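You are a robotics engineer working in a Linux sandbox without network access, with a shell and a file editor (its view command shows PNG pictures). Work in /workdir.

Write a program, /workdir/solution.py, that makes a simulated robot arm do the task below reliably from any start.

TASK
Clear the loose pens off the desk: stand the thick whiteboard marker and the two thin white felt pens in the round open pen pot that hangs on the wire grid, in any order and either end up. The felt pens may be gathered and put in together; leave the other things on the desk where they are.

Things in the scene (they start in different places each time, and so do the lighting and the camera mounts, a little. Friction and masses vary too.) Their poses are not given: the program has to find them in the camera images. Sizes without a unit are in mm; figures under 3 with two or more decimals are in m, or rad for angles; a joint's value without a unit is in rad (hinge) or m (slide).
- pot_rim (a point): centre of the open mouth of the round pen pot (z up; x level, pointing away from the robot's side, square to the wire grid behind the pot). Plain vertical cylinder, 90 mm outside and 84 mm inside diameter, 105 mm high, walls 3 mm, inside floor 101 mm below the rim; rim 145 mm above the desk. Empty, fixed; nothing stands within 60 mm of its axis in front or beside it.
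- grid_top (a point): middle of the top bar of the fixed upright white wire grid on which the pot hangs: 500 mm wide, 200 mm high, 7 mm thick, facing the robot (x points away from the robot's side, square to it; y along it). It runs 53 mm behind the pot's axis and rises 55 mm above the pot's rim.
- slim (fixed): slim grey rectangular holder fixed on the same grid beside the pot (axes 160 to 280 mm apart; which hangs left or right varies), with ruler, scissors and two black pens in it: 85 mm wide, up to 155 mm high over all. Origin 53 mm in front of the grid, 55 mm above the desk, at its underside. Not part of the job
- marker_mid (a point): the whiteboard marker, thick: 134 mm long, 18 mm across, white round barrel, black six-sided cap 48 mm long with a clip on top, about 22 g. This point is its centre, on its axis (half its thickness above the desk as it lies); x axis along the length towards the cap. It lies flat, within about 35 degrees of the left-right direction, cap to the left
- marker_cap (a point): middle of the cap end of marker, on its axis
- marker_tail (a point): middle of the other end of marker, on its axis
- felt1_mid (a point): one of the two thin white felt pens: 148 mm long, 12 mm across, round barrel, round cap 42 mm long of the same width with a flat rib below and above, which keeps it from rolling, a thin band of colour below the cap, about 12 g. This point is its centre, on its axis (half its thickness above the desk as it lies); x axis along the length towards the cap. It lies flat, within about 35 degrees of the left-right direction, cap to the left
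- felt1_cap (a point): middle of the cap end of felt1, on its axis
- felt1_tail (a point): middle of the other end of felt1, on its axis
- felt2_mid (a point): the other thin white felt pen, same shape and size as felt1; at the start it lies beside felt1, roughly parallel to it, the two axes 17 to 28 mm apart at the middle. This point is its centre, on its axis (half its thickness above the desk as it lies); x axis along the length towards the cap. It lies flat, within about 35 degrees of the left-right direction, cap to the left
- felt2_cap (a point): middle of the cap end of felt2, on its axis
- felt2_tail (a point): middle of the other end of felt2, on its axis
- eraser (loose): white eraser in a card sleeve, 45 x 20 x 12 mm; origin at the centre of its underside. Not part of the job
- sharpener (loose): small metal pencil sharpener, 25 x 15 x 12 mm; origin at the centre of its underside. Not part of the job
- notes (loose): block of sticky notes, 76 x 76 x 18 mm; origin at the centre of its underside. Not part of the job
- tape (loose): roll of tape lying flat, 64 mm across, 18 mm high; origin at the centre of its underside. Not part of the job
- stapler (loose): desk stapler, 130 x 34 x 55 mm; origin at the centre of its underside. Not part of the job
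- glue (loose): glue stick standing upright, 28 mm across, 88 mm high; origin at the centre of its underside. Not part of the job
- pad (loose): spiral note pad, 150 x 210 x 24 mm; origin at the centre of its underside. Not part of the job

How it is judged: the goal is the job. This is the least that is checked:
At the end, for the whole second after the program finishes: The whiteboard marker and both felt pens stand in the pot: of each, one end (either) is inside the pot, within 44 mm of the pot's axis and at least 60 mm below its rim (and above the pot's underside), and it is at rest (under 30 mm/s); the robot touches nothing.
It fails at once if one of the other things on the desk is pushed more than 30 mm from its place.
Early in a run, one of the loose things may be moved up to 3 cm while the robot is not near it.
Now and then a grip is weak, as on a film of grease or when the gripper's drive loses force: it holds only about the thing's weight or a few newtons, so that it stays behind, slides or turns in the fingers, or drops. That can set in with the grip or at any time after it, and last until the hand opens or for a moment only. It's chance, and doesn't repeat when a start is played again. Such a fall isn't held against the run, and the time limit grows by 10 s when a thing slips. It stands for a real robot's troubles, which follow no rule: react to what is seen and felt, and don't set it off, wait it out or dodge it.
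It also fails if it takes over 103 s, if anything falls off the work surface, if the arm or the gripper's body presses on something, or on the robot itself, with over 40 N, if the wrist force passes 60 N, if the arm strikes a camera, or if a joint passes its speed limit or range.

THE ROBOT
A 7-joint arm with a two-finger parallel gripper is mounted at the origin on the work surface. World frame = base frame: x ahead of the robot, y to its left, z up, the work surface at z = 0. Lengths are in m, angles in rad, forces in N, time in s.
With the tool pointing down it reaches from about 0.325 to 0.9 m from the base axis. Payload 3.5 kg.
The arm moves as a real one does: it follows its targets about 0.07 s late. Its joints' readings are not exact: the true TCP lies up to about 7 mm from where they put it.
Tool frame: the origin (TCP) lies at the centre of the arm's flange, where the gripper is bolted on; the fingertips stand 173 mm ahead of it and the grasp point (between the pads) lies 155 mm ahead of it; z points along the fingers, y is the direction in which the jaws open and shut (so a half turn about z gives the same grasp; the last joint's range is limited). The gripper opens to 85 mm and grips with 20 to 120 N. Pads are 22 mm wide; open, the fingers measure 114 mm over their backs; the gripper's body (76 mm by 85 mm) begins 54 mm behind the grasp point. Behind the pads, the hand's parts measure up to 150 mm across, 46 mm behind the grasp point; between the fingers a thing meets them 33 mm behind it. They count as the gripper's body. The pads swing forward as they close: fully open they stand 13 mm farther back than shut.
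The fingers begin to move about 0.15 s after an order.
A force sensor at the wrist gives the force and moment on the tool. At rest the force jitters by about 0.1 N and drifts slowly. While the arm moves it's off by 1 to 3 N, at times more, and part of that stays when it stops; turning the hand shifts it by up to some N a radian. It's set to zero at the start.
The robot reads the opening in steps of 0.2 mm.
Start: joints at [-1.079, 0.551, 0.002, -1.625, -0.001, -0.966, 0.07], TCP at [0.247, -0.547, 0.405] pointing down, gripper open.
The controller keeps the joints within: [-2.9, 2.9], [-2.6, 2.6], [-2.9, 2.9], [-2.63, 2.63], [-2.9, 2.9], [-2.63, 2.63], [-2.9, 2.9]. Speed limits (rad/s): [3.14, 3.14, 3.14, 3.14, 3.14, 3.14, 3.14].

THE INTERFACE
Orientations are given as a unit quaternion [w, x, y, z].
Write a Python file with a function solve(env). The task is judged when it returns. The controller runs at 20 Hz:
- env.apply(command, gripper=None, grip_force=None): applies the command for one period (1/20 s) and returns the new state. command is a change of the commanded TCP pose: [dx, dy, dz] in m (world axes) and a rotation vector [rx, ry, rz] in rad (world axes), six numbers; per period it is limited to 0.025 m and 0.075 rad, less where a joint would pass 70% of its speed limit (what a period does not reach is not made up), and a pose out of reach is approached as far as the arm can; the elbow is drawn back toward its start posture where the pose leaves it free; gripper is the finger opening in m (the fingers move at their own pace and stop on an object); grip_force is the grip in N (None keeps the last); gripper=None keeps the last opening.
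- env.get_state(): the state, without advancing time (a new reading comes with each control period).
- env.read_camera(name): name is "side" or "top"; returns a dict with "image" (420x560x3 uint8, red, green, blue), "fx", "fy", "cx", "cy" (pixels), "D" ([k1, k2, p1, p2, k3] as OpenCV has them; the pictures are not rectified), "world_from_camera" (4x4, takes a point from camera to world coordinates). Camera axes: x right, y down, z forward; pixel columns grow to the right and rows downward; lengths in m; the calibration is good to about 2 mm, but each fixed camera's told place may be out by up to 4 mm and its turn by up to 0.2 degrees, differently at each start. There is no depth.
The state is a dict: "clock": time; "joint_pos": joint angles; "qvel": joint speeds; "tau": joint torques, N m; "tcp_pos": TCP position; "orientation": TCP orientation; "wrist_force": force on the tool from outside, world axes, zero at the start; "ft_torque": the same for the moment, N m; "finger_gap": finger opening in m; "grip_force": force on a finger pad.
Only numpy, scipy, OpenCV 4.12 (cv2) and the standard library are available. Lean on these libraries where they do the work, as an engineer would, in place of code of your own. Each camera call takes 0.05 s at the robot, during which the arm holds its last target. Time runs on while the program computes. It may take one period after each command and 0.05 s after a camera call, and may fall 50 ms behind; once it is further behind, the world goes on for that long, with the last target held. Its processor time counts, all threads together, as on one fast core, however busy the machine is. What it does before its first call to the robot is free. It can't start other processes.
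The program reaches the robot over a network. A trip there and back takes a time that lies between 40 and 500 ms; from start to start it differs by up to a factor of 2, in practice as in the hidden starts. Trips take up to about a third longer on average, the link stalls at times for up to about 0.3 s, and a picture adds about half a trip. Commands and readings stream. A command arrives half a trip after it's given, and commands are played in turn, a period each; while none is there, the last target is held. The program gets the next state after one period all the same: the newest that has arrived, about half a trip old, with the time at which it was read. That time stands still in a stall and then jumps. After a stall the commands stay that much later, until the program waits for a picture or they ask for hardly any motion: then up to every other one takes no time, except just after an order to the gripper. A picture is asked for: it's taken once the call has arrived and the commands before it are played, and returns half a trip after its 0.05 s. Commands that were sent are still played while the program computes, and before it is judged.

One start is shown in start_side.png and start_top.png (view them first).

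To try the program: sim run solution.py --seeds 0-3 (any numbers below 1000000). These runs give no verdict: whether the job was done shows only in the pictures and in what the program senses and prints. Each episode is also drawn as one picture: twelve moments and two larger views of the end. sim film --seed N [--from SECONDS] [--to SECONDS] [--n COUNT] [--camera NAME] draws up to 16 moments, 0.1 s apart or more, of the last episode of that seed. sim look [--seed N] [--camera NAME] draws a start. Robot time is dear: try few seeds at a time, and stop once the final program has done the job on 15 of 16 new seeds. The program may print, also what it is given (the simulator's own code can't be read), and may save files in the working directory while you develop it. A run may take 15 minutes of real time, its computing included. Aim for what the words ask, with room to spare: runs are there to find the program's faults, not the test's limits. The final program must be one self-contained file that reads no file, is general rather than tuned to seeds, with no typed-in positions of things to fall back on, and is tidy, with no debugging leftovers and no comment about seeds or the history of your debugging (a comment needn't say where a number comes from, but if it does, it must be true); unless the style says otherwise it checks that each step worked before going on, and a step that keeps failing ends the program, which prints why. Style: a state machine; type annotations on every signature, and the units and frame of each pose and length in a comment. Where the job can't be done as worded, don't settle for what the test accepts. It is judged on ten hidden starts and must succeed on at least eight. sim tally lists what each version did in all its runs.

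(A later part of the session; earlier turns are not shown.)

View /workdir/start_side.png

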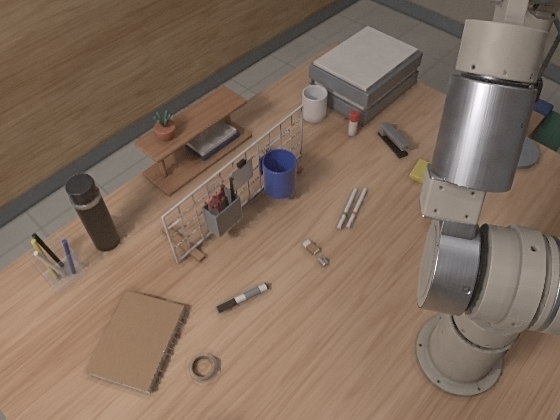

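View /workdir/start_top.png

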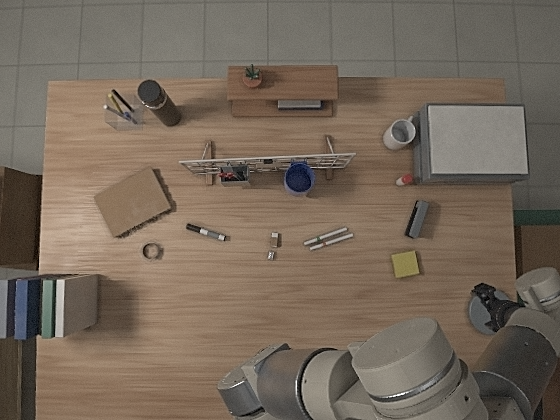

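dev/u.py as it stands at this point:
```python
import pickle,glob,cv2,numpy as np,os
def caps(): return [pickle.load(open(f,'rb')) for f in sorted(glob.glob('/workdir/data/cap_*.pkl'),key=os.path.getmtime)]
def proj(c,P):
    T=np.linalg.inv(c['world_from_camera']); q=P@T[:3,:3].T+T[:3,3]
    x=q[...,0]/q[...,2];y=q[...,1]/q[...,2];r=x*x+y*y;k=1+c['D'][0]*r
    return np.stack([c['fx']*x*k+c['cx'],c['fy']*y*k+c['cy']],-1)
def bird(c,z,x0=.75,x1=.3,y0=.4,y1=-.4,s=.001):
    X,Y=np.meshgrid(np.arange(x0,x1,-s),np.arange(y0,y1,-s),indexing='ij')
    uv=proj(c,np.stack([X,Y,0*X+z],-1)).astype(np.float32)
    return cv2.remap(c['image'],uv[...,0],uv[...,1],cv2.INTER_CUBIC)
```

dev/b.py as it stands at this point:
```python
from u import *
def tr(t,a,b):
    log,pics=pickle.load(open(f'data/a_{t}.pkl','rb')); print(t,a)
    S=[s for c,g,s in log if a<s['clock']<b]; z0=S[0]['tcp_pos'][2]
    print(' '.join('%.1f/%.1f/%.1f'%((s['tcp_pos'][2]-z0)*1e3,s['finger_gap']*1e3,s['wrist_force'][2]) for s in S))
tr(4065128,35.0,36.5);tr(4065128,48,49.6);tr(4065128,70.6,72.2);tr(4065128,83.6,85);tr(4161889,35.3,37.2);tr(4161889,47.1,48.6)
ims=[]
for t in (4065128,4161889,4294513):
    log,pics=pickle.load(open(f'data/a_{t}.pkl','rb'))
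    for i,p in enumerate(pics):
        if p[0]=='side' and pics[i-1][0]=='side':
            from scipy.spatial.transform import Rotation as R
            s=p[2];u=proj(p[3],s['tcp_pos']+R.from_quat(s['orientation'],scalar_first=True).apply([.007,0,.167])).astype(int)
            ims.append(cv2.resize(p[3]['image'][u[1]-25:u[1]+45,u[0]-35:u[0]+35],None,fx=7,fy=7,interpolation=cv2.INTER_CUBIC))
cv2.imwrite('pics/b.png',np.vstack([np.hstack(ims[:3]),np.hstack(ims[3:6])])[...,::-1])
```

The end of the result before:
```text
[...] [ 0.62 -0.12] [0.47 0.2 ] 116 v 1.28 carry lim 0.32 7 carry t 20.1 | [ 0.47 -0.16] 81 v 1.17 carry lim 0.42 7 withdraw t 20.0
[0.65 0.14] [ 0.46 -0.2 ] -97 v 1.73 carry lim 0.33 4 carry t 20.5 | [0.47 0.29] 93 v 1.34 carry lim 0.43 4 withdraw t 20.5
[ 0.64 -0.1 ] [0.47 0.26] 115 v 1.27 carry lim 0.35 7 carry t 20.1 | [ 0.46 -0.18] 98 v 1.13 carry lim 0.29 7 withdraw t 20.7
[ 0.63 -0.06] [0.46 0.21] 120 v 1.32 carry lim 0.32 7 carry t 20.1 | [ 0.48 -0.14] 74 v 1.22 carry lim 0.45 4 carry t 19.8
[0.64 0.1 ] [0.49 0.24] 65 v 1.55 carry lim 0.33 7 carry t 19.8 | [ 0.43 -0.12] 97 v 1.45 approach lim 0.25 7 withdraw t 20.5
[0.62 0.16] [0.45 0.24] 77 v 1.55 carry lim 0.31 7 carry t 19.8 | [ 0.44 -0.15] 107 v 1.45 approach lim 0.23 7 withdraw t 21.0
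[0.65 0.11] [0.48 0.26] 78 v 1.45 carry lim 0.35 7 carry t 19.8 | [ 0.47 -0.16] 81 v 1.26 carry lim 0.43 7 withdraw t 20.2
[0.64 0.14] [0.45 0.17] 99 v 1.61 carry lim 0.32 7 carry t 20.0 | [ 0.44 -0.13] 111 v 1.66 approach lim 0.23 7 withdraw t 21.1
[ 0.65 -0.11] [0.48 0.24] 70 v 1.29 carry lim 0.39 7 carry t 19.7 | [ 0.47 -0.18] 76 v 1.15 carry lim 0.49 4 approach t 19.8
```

```bash
cd /workdir; cat > dev/view.sh <<'E'
grep -vE 'potdiff|^ +(marker|felt pen) \[|^ +[0-9.]+ (APPROACH|TOUCH|GRIP|CARRY|INSPECT|INSERT|RELEASE|WITHDRAW) '
E
sim run dev/trial.py --seeds 1 > out1.txt; sim run dev/trial.py --seeds 4-7 >> out1.txt; sh dev/view.sh < out1.txt
```

```text
seed 1: ran (52.47 s, 0.88 s of it while the program computed)
  peaks (forces smoothed over 0.04 s; joint_speed as a share of its limit): {'wrist_N': 23.97, 'joint_speed': 0.37}
  printed:
    0.0 LOOK [-1.08  0.55  0.   -1.62  0.   -0.97  0.07] 0.0854
        filled 0.0
        grasp [ 0.46  -0.219  0.009] 69.0 0.048 1 0.076
        desk at 0.0151
    5.1 s: the fingers did not meet the desk where it should be
    7.2 LOOK [-1.07  0.57 -0.02 -1.6   0.02 -0.97 -1.53] 0.0479
        filled 0.001
        grasp [ 0.484 -0.229  0.009] 69.0 0.048 1 0.076
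        desk at -0.0012
        hold [64. 62.] 0.073 0.0 14.6 0.8 expected 65.0 0.076
        release [0.012 0.008 0.03 ] [44. 50.] 0.043
        met None 0.1070582854123025
    27.8 LOOK [-0.98  0.61 -0.18 -1.55  0.13 -0.99 -1.62] 0.038
        filled 0.231
        grasp [0.453 0.226 0.006] 103.0 0.069 2 0.124
        desk at -0.0021
        hold [62. 62.] 0.126 0.0 20.7 -0.4 expected 65.0 0.124
        release [0.012 0.008 0.045] [44. 50.] 0.075
        met None 0.1397622843553612
    50.3 LOOK [-0.98  0.62 -0.18 -1.55  0.13 -0.99 -1.62] 0.0441
        filled 0.566
    done dict_values([1, 2])
    tag 4065128
seed 1 drawn, picture: /workdir/pics/film_29_1.png
1 run
seed 4: ran (51.79 s, 0.78 s of it while the program computed)
  peaks (forces smoothed over 0.04 s; joint_speed as a share of its limit): {'wrist_N': 29.38, 'joint_speed': 0.4}
  printed:
    0.0 LOOK [-1.08  0.55  0.   -1.62  0.   -0.97  0.07] 0.0854
        filled 0.0
        grasp [0.471 0.258 0.009] 115.0 0.048 1 0.076
        desk at -0.0022
        hold [62. 62.] 0.095 0.0 22.2 0.7 expected 65.0 0.076
        release [0.012 0.012 0.03 ] [43. 50.] 0.062
        met None 0.12605828541230257
    23.6 LOOK [-0.97  0.62 -0.19 -1.55  0.13 -0.99 -1.62] 0.038
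        filled 0.221
        grasp [ 0.46  -0.176  0.006] 98.0 0.065 2 0.123
        desk at -0.001
        hold [76. 75.] 0.12 -0.004 29.1 1.6 expected 79.0 0.123
        release [0.012 0.02  0.042] [43. 60.] 0.075
        met 0.02032776813352782 0.14277879196020055
    39.7 s: the felt pen met something at the pot's mouth
        hold [72. 72.] 0.126 -0.002 25.6 -0.4 expected 79.0 0.123
        release [0.024 0.016 0.066] [43. 60.] 0.051
        met None 0.11709960183595543
    49.5 LOOK [-0.97  0.62 -0.2  -1.54  0.14 -0.99 -1.63] 0.0321
        filled 0.213
    done dict_values([1, 1])
    tag 4071587
seed 5: ran (49.63 s, 0.99 s of it while the program computed)
  peaks (forces smoothed over 0.04 s; joint_speed as a share of its limit): {'wrist_N': 22.72, 'joint_speed': 0.61}
  printed:
    0.0 LOOK [-1.08  0.55  0.   -1.62  0.   -0.97  0.07] 0.0854
        filled 0.0
        grasp [ 0.461 -0.201  0.009] -97.0 0.048 1 0.084
        desk at -0.0027
        hold [60. 55.] 0.079 0.0 15.8 0.5 expected 65.0 0.084
        release [0.004 0.016 0.03 ] [64. 40.] 0.051
        met None 0.1150582854123025
    22.9 LOOK [-0.96  0.63 -0.22 -1.54  0.16 -0.99 -1.64] 0.038
        filled 0.243
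        grasp [0.47  0.287 0.006] 93.0 0.069 2 0.124
        desk at -0.0018
        hold [64. 63.] 0.122 -0.01 21.2 1.3 expected 65.0 0.124
        release [0.008 0.012 0.045] [64. 50.] 0.075
        met None 0.13976228435536123
    47.3 LOOK [-0.94  0.64 -0.25 -1.53  0.18 -1.   -1.66] 0.0441
        filled 0.131
    Stopped: the felt pen lies where the hand has no room.
    tag 4154276
seed 6: ran (51.29 s, 0.69 s of it while the program computed)
  peaks (forces smoothed over 0.04 s; joint_speed as a share of its limit): {'wrist_N': 29.1, 'joint_speed': 0.49}
  printed:
    0.0 LOOK [-1.08  0.55  0.   -1.62  0.   -0.97  0.07] 0.0854
        filled 0.0
        grasp [0.487 0.242 0.009] 65.0 0.048 1 0.076
        desk at -0.0025
        hold [62. 62.] 0.077 0.0 16.7 0.6 expected 65.0 0.076
        release [0.008 0.012 0.03 ] [61. 50.] 0.043
        met None 0.1070582854123025
    23.4 LOOK [-0.93  0.64 -0.26 -1.53  0.19 -1.   -1.67] 0.038
        filled 0.194
        grasp [ 0.434 -0.122  0.006] 97.0 0.063 2 0.124
        desk at -0.001
        hold [74. 74.] 0.134 0.0 29.0 -0.0 expected 78.0 0.124
        release [0.008 0.016 0.043] [61. 60.] 0.075
        met 0.022284948796519762 0.1416172114621853
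    38.8 s: the felt pen met something at the pot's mouth
        hold [82. 83.] 0.142 0.0 31.7 0.1 expected 78.0 0.124
        release [0.008 0.028 0.06 ] [61. 60.] 0.075
        met None 0.1416172114621853
    49.1 LOOK [-0.92  0.65 -0.28 -1.52  0.2  -1.01 -1.68] 0.0441
        filled 0.496
    done dict_values([1, 2])
    tag 4434786
seed 7: ran (44.24 s, 0.69 s of it while the program computed)
  peaks (forces smoothed over 0.04 s; joint_speed as a share of its limit): {'wrist_N': 26.26, 'joint_speed': 0.41}
  printed:
    0.0 LOOK [-1.08  0.55  0.   -1.62  0.   -0.97  0.07] 0.0854
        filled 0.0
        grasp [0.455 0.208 0.009] 120.0 0.048 1 0.076
        desk at -0.0014
        hold [60. 62.] 0.073 0.0 16.1 1.1 expected 65.0 0.076
        release [0.008 0.012 0.03 ] [47. 50.] 0.043
        met None 0.1070582854123025
    22.5 LOOK [-0.95  0.63 -0.22 -1.54  0.16 -0.99 -1.65] 0.038
        filled 0.245
        grasp [ 0.477 -0.142  0.006] 74.0 0.061 2 0.124
        desk at -0.0018
        hold [64. 63.] 0.13 -0.006 29.4 0.7 expected 65.0 0.124
        release [0.012 0.008 0.045] [47. 50.] 0.075
        met None 0.13976228435536123
    42.2 LOOK [-0.96  0.63 -0.21 -1.54  0.15 -1.   -1.64] 0.0441
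        filled 0.453
    done dict_values([1, 2])
    tag 4038119
seed 4 drawn, picture: /workdir/pics/film_33_4.png
seed 5 drawn, picture: /workdir/pics/film_33_5.png
seed 6 drawn, picture: /workdir/pics/film_33_6.png
seed 7 drawn, picture: /workdir/pics/film_33_7.png
4 run
```

```bash
cd /workdir; for t in 4071587 4154276 4434786 4038119 4065128; do cp data/run_$t.pkl data/b_$t.pkl; done; cat > dev/ends.py <<'E'
# close-ups of the pot in every look of the given runs
import sys,io,contextlib; from u import *
import full as F
rows=[]
last='-l' in sys.argv
for f in [a for a in sys.argv[1:] if a!='-l']:
    log,pics=pickle.load(open(f,'rb'))
    with contextlib.redirect_stdout(io.StringIO()): pot=F.find_pot([F.Picture(p[3]) for p in pics[:2]])
    I=[i for i,p in enumerate(pics) if p[0]=='top'][1:][-(1 if last else 2):];r=[]
    for i in I:
        for p in pics[i:i+2]:
            u=proj(p[3],np.r_[pot.centre,.13]).astype(int);w=40 if p[0]=='top' else 50
            r.append(cv2.resize(p[3]['image'][u[1]-w:u[1]+w,u[0]-w:u[0]+w],(400,400),interpolation=cv2.INTER_CUBIC))
    while len(r)<(2 if last else 4): r.append(0*r[0])
    r=np.hstack(r);r=np.clip(255*(r/255.)**.75,0,255).astype(np.uint8);cv2.putText(r,f[-11:-4],(5,20),0,.7,(255,255,0),2);rows.append(r)
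if last:
    if len(rows)%2: rows.append(0*rows[0])
    rows=[np.hstack(rows[i:i+2]) for i in range(0,len(rows),2)]
cv2.imwrite('pics/b.png',np.vstack(rows)[...,::-1])
E
python3 dev/ends.py data/b_{4065128,4071587,4154276,4434786,4038119}.pkl; cat > dev/tr.py <<'E'
import pickle,sys,numpy as np
log,pics=pickle.load(open(sys.argv[1],'rb'))
for c,g,s in log:
    if float(sys.argv[2])<s['clock']<float(sys.argv[3]): print(round(s['clock'],2),(c[:3]*1e3).round(1),round(s['finger_gap']*1e3,1),round(s['grip_force']),s['wrist_force'].round(1),s['tcp_pos'].round(4))
E
python3 dev/tr.py data/b_4434786.pkl 35.6 37.4; grep -A60 'seed 5' out1.txt | tail -32
```

View /workdir/pics/b.png

```text
35.62 [18.3  4.5  0. ] 22.6 25 [-2.4 -1.  -0.4] [ 0.4568 -0.0091  0.402 ]
35.67 [17.6  4.3  0. ] 22.6 25 [-1.9 -1.2 -1.1] [ 0.4751 -0.0045  0.4019]
35.73 [15.8  3.9  0. ] 22.6 25 [-1.4 -0.9 -1.3] [4.938e-01 3.000e-04 4.015e-01]
35.77 [13.   3.2  0. ] 22.6 25 [-1.  -0.6 -1.5] [0.5095 0.0044 0.4012]
35.83 [9.5 2.4 0. ] 22.6 25 [-1.2 -0.3 -1.8] [0.5309 0.0099 0.4008]
35.86 [6.  1.5 0. ] 22.6 25 [-1.1 -0.7 -1.2] [0.5428 0.0129 0.4006]
35.92 [3.  0.7 0. ] 22.6 25 [-0.2 -1.2 -1.1] [0.5621 0.0178 0.4002]
35.98 [1.1 0.3 0. ] 22.6 25 [ 0.4 -0.4 -1.7] [0.5782 0.022  0.3997]
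36.03 [0.2 0.1 0. ] 22.6 25 [-0.1 -0.3 -1.1] [0.5895 0.025  0.3991]
36.06 [0. 0. 0.] 22.6 25 [-0.8  0.1 -0.8] [0.5928 0.0258 0.3989]
36.1 [0. 0. 0.] 22.6 25 [-0.7 -0.  -0.7] [0.5964 0.0267 0.3987]
36.17 [0. 0. 0.] 22.6 25 [-1.1 -0.9 -1.1] [0.5984 0.027  0.3989]
36.23 [0. 0. 0.] 22.6 25 [-1.8 -0.4 -0.8] [0.5984 0.0273 0.3995]
36.27 [0. 0. 0.] 22.6 25 [-1.4 -0.6 -0.7] [0.5987 0.0273 0.4002]
36.33 [0. 0. 0.] 22.6 25 [-1.6 -0.9 -0.9] [0.5987 0.0271 0.4009]
36.38 [0. 0. 0.] 22.6 25 [-1.5 -0.7 -0.8] [0.5988 0.0271 0.4012]
36.4 [-0.5 -0.9 -3.3] 22.6 25 [-1.5 -0.8 -1. ] [0.5988 0.0271 0.4012]
36.4 [-0.5 -0.9 -3.3] 22.6 25 [-1.5 -0.8 -1. ] [0.5988 0.0271 0.4012]
36.4 [-0.5 -0.9 -3.3] 22.6 25 [-1.5 -0.8 -1. ] [0.5988 0.0271 0.4012]
36.4 [-0.5 -0.9 -3.3] 22.6 25 [-1.5 -0.8 -1. ] [0.5988 0.0271 0.4012]
36.62 [0. 0. 0.] 22.6 25 [-1.5 -0.7 -0.9] [0.5991 0.0272 0.4009]
36.67 [-0.  -0.1 -0.2] 22.6 25 [-1.5 -0.9 -0.9] [0.5991 0.0272 0.401 ]
36.73 [0. 0. 0.] 22.6 25 [-1.4 -0.7 -0.6] [0.5991 0.0272 0.4009]
36.77 [0. 0. 0.] 22.6 25 [-1.4 -0.5  0.4] [0.5989 0.027  0.4001]
36.83 [-0.1 -0.2 -0.8] 22.6 25 [-1.7 -0.4 -0.6] [0.5984 0.0261 0.3968]
36.88 [-0.5 -0.9 -3.3] 22.6 25 [-2.  -0.6 -1.5] [0.5976 0.0245 0.3915]
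36.92 [-0.5 -0.9 -3.3] 22.6 25 [-2.  -0.5 -1.2] [0.5971 0.0237 0.3887]
36.96 [-0.5 -0.9 -3.3] 22.6 25 [-1.9 -0.6 -2. ] [0.5968 0.0229 0.386 ]
37.02 [-0.5 -0.9 -3.3] 22.6 25 [-1.6 -1.1 -1.1] [0.5969 0.0227 0.3854]
37.06 [-0.3 -0.5 -1.7] 22.6 25 [-1.6 -0.9 -0.2] [0.5972 0.0231 0.3862]
37.12 [0. 0. 0.] 22.6 25 [-1.7 -0.7 -0.8] [0.5973 0.0236 0.3868]
37.17 [0. 0. 0.] 22.6 25 [-1.3 -0.5 -0.3] [0.5975 0.0236 0.3869]
37.23 [0. 0. 0.] 22.6 25 [-1.5 -0.5  0.2] [0.5971 0.0231 0.3858]
37.27 [0. 0. 0.] 22.6 25 [-1.7 -0.8 -0.5] [0.5964 0.0221 0.3824]
37.32 [-0.4 -0.7 -2.6] 22.6 25 [-2.5  0.6  5.8] [0.5959 0.0214 0.3794]
37.37 [ 1.8  3.2 11.6] 22.4 24 [-0.8 -0.8  2.1] [0.5955 0.0203 0.3756]
    26.9 TOUCH [ 0.83  0.93 -0.05 -1.72 -0.38 -0.83 -0.53] 0.0687
        desk at -0.0018
    30.6 GRIP [ 0.88  0.99 -0.14 -1.69 -0.29 -0.78 -0.59] 0.0687
    31.6 CARRY [ 0.89  0.99 -0.14 -1.69 -0.29 -0.78 -0.6 ] 0.0224
    35.4 INSPECT [-0.31  0.4   0.11 -2.16  1.27 -0.84 -2.36] 0.0219
        hold [64. 63.] 0.122 -0.01 21.2 1.3 expected 65.0 0.124
    35.4 INSERT [-0.31  0.4   0.11 -2.16  1.27 -0.84 -2.36] 0.0219
        release [0.008 0.012 0.045] [64. 50.] 0.075
        met None 0.13976228435536123
    42.5 RELEASE [-0.36  0.68  0.33 -1.8   1.1  -0.7  -2.13] 0.0
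    44.4 WITHDRAW [-0.4   0.59  0.31 -1.81  1.04 -0.78 -2.07] 0.0441
    47.3 LOOK [-0.94  0.64 -0.25 -1.53  0.18 -1.   -1.66] 0.0441
        felt pen [0.645  0.2893 1.3609] [0.84] 1
        felt pen [0.6024 0.2952 1.0089] [0.7] 1
        marker [0.6426 0.1976 0.9526] [0.27] 0
        felt pen [0.6452 0.2878 1.3724] [0.79] 1
        felt pen [0.6024 0.2935 0.9991] [0.7] 1
        marker [0.6337 0.1087 2.2638] [0.25] 0
        filled 0.131
    Stopped: the felt pen lies where the hand has no room.
    tag 4154276
seed 6: ran (51.29 s, 0.69 s of it while the program computed)
  peaks (forces smoothed over 0.04 s; joint_speed as a share of its limit): {'wrist_N': 29.1, 'joint_speed': 0.49}
  printed:
    potdiff [0.0062 0.0052] 0.7521141
    0.0 LOOK [-1.08  0.55  0.   -1.62  0.   -0.97  0.07] 0.0854
        marker [0.4802 0.2332 1.1351] [0.72] 1
--
seed 5 drawn, picture: /workdir/pics/film_33_5.png
seed 6 drawn, picture: /workdir/pics/film_33_6.png
seed 7 drawn, picture: /workdir/pics/film_33_7.png
4 run
```

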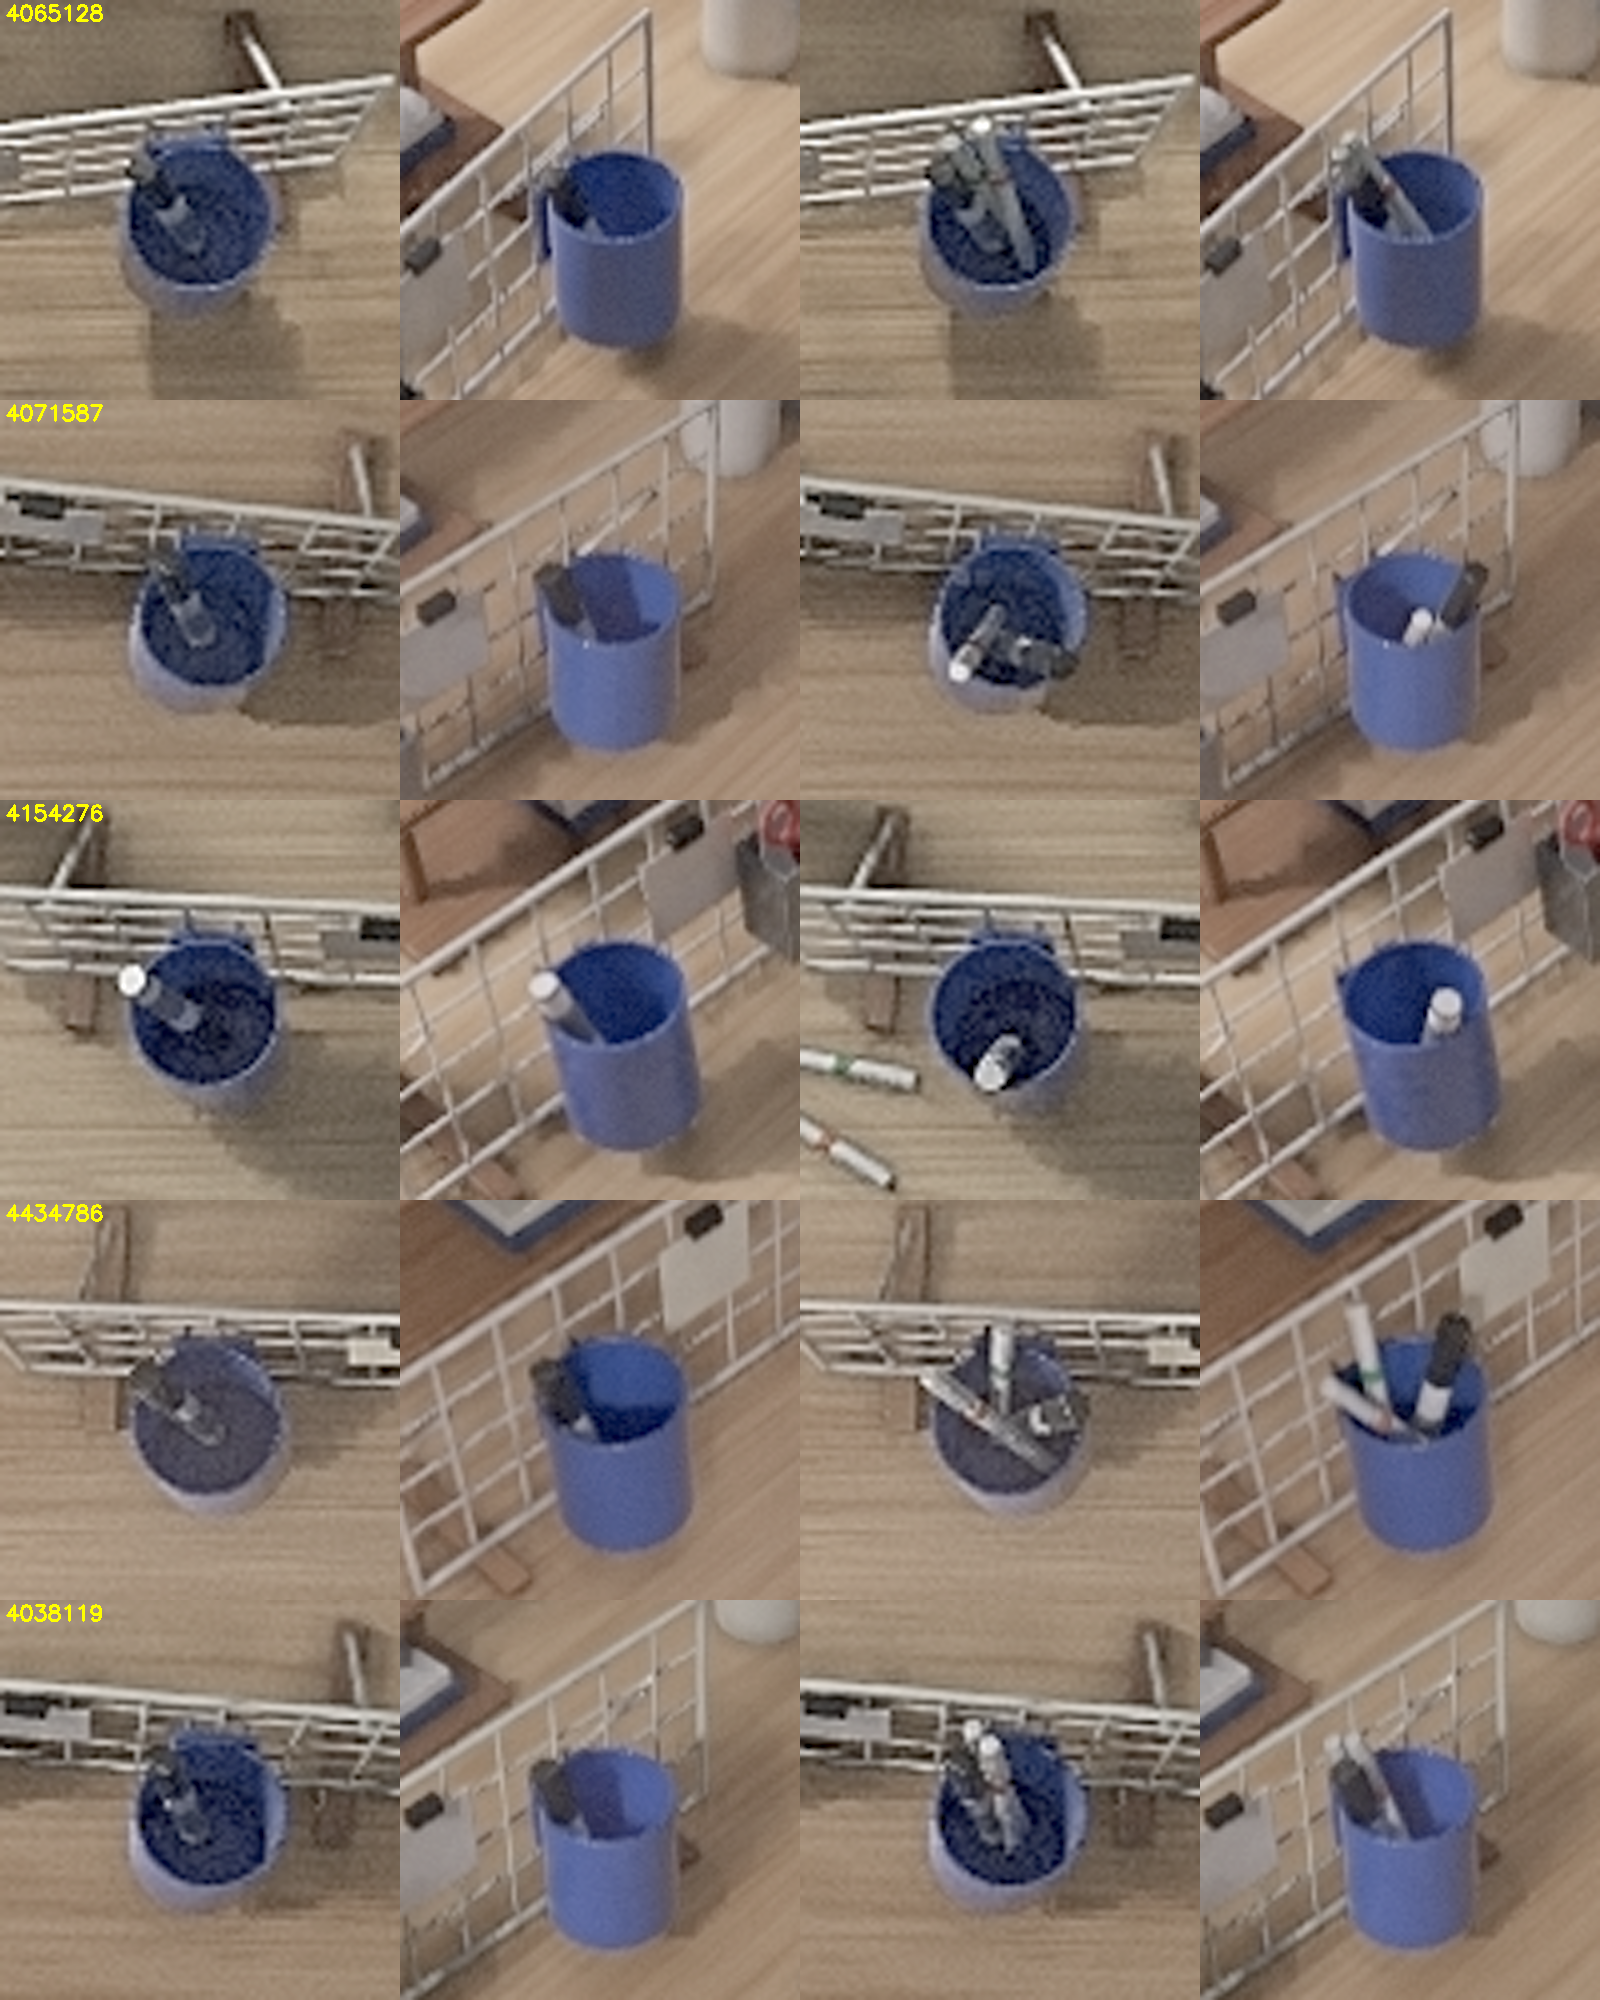

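```bash
cd /workdir; python3 dev/tr.py data/b_4154276.pkl 36 40.5 | awk 'NR%2'; echo; python3 dev/tr.py data/b_4071587.pkl 37 45 | awk 'NR%3==0'; sim film --seed 5 --from 37.6 --to 39.8 --n 12
```

View /workdir/pics/film_33_4.png

```text
36.02 [0.1 0.  7.5] 21.9 24 [-0.6 -2.9 -1.9] [0.4258 0.034  0.3563]
36.12 [ 2.3  0.4 12.5] 21.9 24 [-0.  -2.6 -2.8] [0.426  0.034  0.3572]
36.22 [ 8.5  1.6 10. ] 21.9 24 [-0.5 -3.6 -3.3] [0.4258 0.0336 0.3657]
36.31 [15.3  2.8  3.5] 21.9 24 [-1.3 -2.5 -2.5] [0.4274 0.034  0.3857]
36.42 [18.4  3.4  0.3] 21.9 24 [-1.4 -2.9 -1.1] [0.4391 0.0365 0.4144]
36.51 [18.7  3.5  0. ] 21.9 24 [-0.9 -3.   0.6] [0.4616 0.0403 0.4285]
36.6 [17.1  3.2  0. ] 21.9 24 [-1.9 -4.1 -0.4] [0.4901 0.0457 0.4306]
36.72 [11.5  2.1  0. ] 21.9 24 [-1.9 -3.2 -3.1] [0.5303 0.0531 0.4272]
36.82 [4.3 0.8 0. ] 21.9 24 [-0.3 -3.5 -1.8] [0.5645 0.0592 0.4268]
36.91 [0.5 0.1 0. ] 21.9 24 [ 1.3 -2.9 -1.6] [0.5941 0.0648 0.4259]
37.01 [0. 0. 0.] 21.9 24 [ 1.2 -2.5 -1.7] [0.6131 0.0685 0.4243]
37.11 [0. 0. 0.] 21.9 24 [ 0.1 -3.1 -2.2] [0.6184 0.0695 0.4243]
37.19 [0. 0. 0.] 21.9 24 [-0.6 -2.7 -1.6] [0.6185 0.0702 0.4259]
37.19 [0. 0. 0.] 21.9 24 [-0.6 -2.7 -1.6] [0.6185 0.0702 0.4259]
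37.19 [-0.4 -0.8 -3.4] 21.9 24 [-0.6 -2.7 -1.6] [0.6185 0.0702 0.4259]
37.52 [-0.4 -0.8 -3.4] 21.9 24 [-0.6 -3.  -1.6] [0.6188 0.0696 0.4276]
37.62 [0. 0. 0.] 21.9 24 [-0.6 -2.9 -1.7] [0.6191 0.0697 0.4275]
37.71 [-0.  -0.  -0.2] 21.9 24 [-0.6 -2.9 -1.7] [0.6192 0.0697 0.4271]
37.78 [-0.  -0.  -0.2] 21.9 24 [-0.8 -2.5 -0.7] [0.6191 0.0696 0.4264]
37.9 [-0.4 -0.8 -3.4] 21.9 24 [-0.5 -2.6 -1.8] [0.618  0.0673 0.4181]
38.01 [-0.4 -0.8 -3.4] 21.9 24 [-0.8 -3.1 -2.7] [0.6174 0.0658 0.4128]
38.12 [0. 0. 0.] 21.9 24 [-0.7 -2.6 -1.7] [0.6179 0.0667 0.4142]
38.17 [0. 0. 0.] 21.9 24 [-0.6 -2.7 -1.9] [0.6181 0.0668 0.4143]
38.31 [0. 0. 0.] 21.9 24 [-0.3 -3.  -1.1] [0.6176 0.0662 0.4126]
38.41 [-0.3 -0.7 -2.9] 21.7 24 [ 1.4 -3.3  1.4] [0.6169 0.0644 0.4054]
38.51 [-0.4 -0.8 -3.4] 9.0 0 [-0.8 -3.5 -3.2] [0.6157 0.0623 0.3983]
38.61 [-0.1 -0.3 -1.2] 0.0 0 [-0.1 -3.3 -1. ] [0.6161 0.0631 0.3996]
38.71 [0. 0. 0.] 0.0 0 [-0.6 -3.  -1.7] [0.6162 0.0635 0.4   ]
38.82 [0. 0. 0.] 0.0 0 [-0.6 -3.1 -0.6] [0.6162 0.0628 0.3987]
38.89 [-0.3 -0.6 -2.5] 0.0 0 [-0.5 -2.9 -1.7] [0.6153 0.0613 0.393 ]
39.01 [-0.4 -0.7 -3.1] 0.0 0 [-0.9 -3.  -2.4] [0.6141 0.0591 0.3845]
39.11 [-0.3 -0.7 -3. ] 0.0 0 [-0.3 -3.4 -0.8] [0.6145 0.0594 0.3849]
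39.22 [0. 0. 0.] 0.0 0 [-0.7 -3.  -1.4] [0.6146 0.06   0.3857]
39.3 [0. 0. 0.] 0.0 0 [-0.4 -2.7 -0.5] [0.6147 0.0597 0.3855]
39.42 [0. 0. 0.] 0.0 0 [-0.6 -3.5 -1.4] [0.6135 0.0576 0.3779]
39.51 [-0.4 -0.8 -3.4] 0.0 0 [-0.4 -3.1 -2.1] [0.6126 0.0559 0.3709]
39.61 [-0.4 -0.8 -3.4] 0.0 0 [-0.4 -2.9 -1.6] [0.6126 0.0555 0.3695]
39.72 [0. 0. 0.] 0.0 0 [-0.9 -2.8 -1.5] [0.6127 0.0565 0.3706]
39.81 [0. 0. 0.] 0.0 0 [-0.7 -2.7 -1. ] [0.613  0.0563 0.3711]
39.91 [0. 0. 0.] 0.0 0 [-0.7 -3.  -0.5] [0.6124 0.055  0.3665]
40.01 [-0.4 -0.8 -3.4] 0.0 0 [-1.2 -2.7 -1.6] [0.6111 0.0526 0.3577]
40.1 [-0.4 -0.8 -3.4] 0.0 0 [-0.7 -3.4 -2.4] [0.6108 0.0518 0.3547]
40.22 [0. 0. 0.] 0.0 0 [-0.8 -2.8 -1.6] [0.611  0.0529 0.3562]
40.3 [0. 0. 0.] 0.0 0 [-0.8 -3.1 -1.2] [0.6113 0.0529 0.3567]
40.41 [0. 0. 0.] 0.0 0 [-0.8 -3.3 -0.7] [0.611  0.0518 0.353 ]

37.13 [0. 0. 0.] 22.6 25 [ 1.5 -0.5 -1. ] [ 0.5788 -0.149   0.3985]
37.27 [-0.8 -0.8 -3.3] 22.6 25 [ 1.5 -0.5 -0.5] [ 0.5789 -0.1494  0.3997]
37.27 [-0.8 -0.8 -3.2] 22.6 25 [ 1.5 -0.5 -0.5] [ 0.5789 -0.1494  0.3997]
37.58 [-0. -0. -0.] 22.6 25 [ 1.6 -0.4 -0.6] [ 0.5791 -0.1493  0.3995]
37.75 [-0.6 -0.6 -2.5] 22.6 25 [ 2.3 -0.5 -0.2] [ 0.5767 -0.1514  0.3909]
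37.89 [-0.8 -0.8 -3.3] 22.6 25 [ 1.4 -0.8 -1.5] [ 0.5752 -0.1532  0.384 ]
38.04 [0. 0. 0.] 22.6 25 [ 1.7 -0.4 -0.3] [ 0.576  -0.1523  0.3856]
38.19 [-0.3 -0.3 -1.3] 22.6 25 [2.2 1.  7.2] [ 0.5744 -0.1538  0.3796]
38.33 [-0.   0.3  1.3] 21.7 30 [ 1.2 -1.4 -1.8] [ 0.5713 -0.1569  0.3686]
38.49 [-6.2 -0.   4.5] 17.2 0 [ 1.2  0.2 -0.1] [ 0.5718 -0.1559  0.3696]
38.65 [-15.9  -1.7   3.3] 10.4 29 [ 1.8 -1.3  0.8] [ 0.5742 -0.1543  0.3807]
38.79 [-17.8  -2.2   2.1] 10.4 28 [ 2.2 -1.2 -1.9] [ 0.5724 -0.1532  0.387 ]
38.92 [-16.7  -2.    0.9] 10.4 28 [ 2.6 -0.6 -0.3] [ 0.5526 -0.1517  0.3988]
39.08 [-8.8 -1.  -8.2] 10.4 28 [ 1.1 -1.4 -0.1] [ 0.5042 -0.1574  0.4102]
39.24 [ -0.9  -0.1 -10.6] 10.4 28 [ 1.1  0.4 -0.9] [ 0.4444 -0.1649  0.4177]
39.37 [ 0.   0.  -1.9] 10.4 28 [ 0.2 -0.3  1.8] [ 0.4044 -0.1698  0.4192]
39.52 [0. 0. 0.] 10.4 28 [ 0.5 -1.3  0.8] [ 0.3779 -0.1728  0.395 ]
39.7 [0. 0. 0.] 10.4 28 [ 2.2 -0.4 -1.6] [ 0.375  -0.1741  0.3593]
40.17 [-0.2 -0.2  0.7] 10.4 28 [ 1.7 -0.3 -0.3] [ 0.3757 -0.174   0.3567]
40.33 [-1.3 -1.2  4.6] 10.4 28 [ 1.8 -0.6 -0.2] [ 0.3756 -0.1741  0.3561]
40.48 [ 0.4 -1.3  6.5] 10.4 28 [ 1.9 -0.4 -0.6] [ 0.3753 -0.1737  0.357 ]
40.62 [11.3  0.8  2.7] 10.4 28 [ 2.1  0.3 -1.3] [ 0.3719 -0.1765  0.3677]
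40.77 [18.6  2.1  0.1] 10.4 28 [ 0.4 -0.1  0. ] [ 0.3705 -0.182   0.387 ]
40.92 [18.9  2.2  0. ] 10.4 28 [-0.1 -1.1  0.3] [ 0.3968 -0.1821  0.3988]
41.08 [16.   1.9  0. ] 10.4 28 [ 0.6 -0.3 -1.7] [ 0.4501 -0.1756  0.4   ]
41.21 [5.9 0.7 0. ] 10.4 28 [ 0.8 -0.9 -1.5] [ 0.5008 -0.1691  0.3992]
41.38 [0.2 0.  0. ] 10.4 28 [ 3.5 -0.1 -0. ] [ 0.5583 -0.1617  0.3985]
41.5 [0. 0. 0.] 10.4 28 [ 3.2 -0.1 -0.6] [ 0.5812 -0.1586  0.3975]
41.67 [0. 0. 0.] 10.4 28 [ 1.3 -0.4 -0.3] [ 0.5846 -0.1589  0.3983]
41.81 [-0.8 -0.8 -3.3] 11.5 7 [ 1.8 -0.4 -0.3] [ 0.5848 -0.1592  0.3997]
41.94 [-0.8 -0.7 -3.1] 10.4 28 [ 1.7 -0.6 -0.4] [ 0.5849 -0.1591  0.3996]
42.12 [-0.1 -0.1 -0.4] 10.4 28 [ 1.8 -0.5  0.9] [ 0.5842 -0.1595  0.3974]
42.23 [-0.8 -0.8 -3.2] 10.4 28 [ 1.7 -0.7 -0.9] [ 0.5817 -0.1621  0.3875]
42.41 [0. 0. 0.] 10.4 28 [ 1.7 -0.1  0.4] [ 0.5817 -0.1622  0.3853]
42.58 [-0.6 -0.6 -2.4] 10.4 28 [ 1.5 -0.5 -0.5] [ 0.5793 -0.1644  0.3768]
42.73 [-0.8 -0.8 -3.3] 10.4 28 [ 1.6 -0.6 -1.2] [ 0.5773 -0.1665  0.3687]
42.86 [0. 0. 0.] 10.4 28 [2.7 0.2 0.6] [ 0.5779 -0.1657  0.3693]
43.02 [-0.8 -0.8 -3.3] 10.4 28 [ 1.5 -0.7 -0.6] [ 0.5745 -0.169   0.3577]
43.17 [-0.8 -0.8 -3.3] 10.4 28 [ 1.7 -0.5 -0.1] [ 0.5739 -0.1697  0.3542]
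43.28 [0. 0. 0.] 10.4 28 [ 2.1 -0.7  0.2] [ 0.5739 -0.1696  0.3532]
43.45 [-0.8 -0.8 -3.3] 10.4 28 [ 1.3 -0.5 -0.6] [ 0.5702 -0.173   0.3405]
43.62 [-0.5 -0.4 -1.8] 10.4 28 [ 1.8 -0.1 -0. ] [ 0.5703 -0.1727  0.3398]
43.77 [0. 0. 0.] 10.4 28 [ 2.5 -0.6 -0.7] [ 0.569  -0.1745  0.3344]
43.91 [-0.8 -0.8 -3.3] 10.4 28 [ 1.9 -0.9 -2. ] [ 0.566  -0.177   0.3239]
44.08 [0. 0. 0.] 10.4 28 [2.2 0.4 0.2] [ 0.5666 -0.1763  0.3245]
44.2 [-0.8 -0.8 -3.3] 10.4 28 [ 1.6 -1.2 -0.1] [ 0.5643 -0.1788  0.3164]
44.37 [-0.8 -0.8 -3.3] 10.4 28 [ 1.2 -0.6 -1.1] [ 0.562  -0.1807  0.3078]
44.52 [0. 0. 0.] 10.4 28 [ 2.1 -0.3  1. ] [ 0.5625 -0.1804  0.3075]
44.67 [-0.6 -0.6 -2.4] 10.4 28 [ 2.  -0.6 -1.2] [ 0.5588 -0.1838  0.295 ]
44.81 [0. 0. 0.] 10.4 28 [ 2.  -0.4 -0.3] [ 0.5585 -0.1841  0.2932]
44.98 [0. 0. 0.] 10.4 28 [ 1.3 -0.9 -1.5] [ 0.5574 -0.1853  0.2888]
picture: /workdir/pics/part_1_5.png
```

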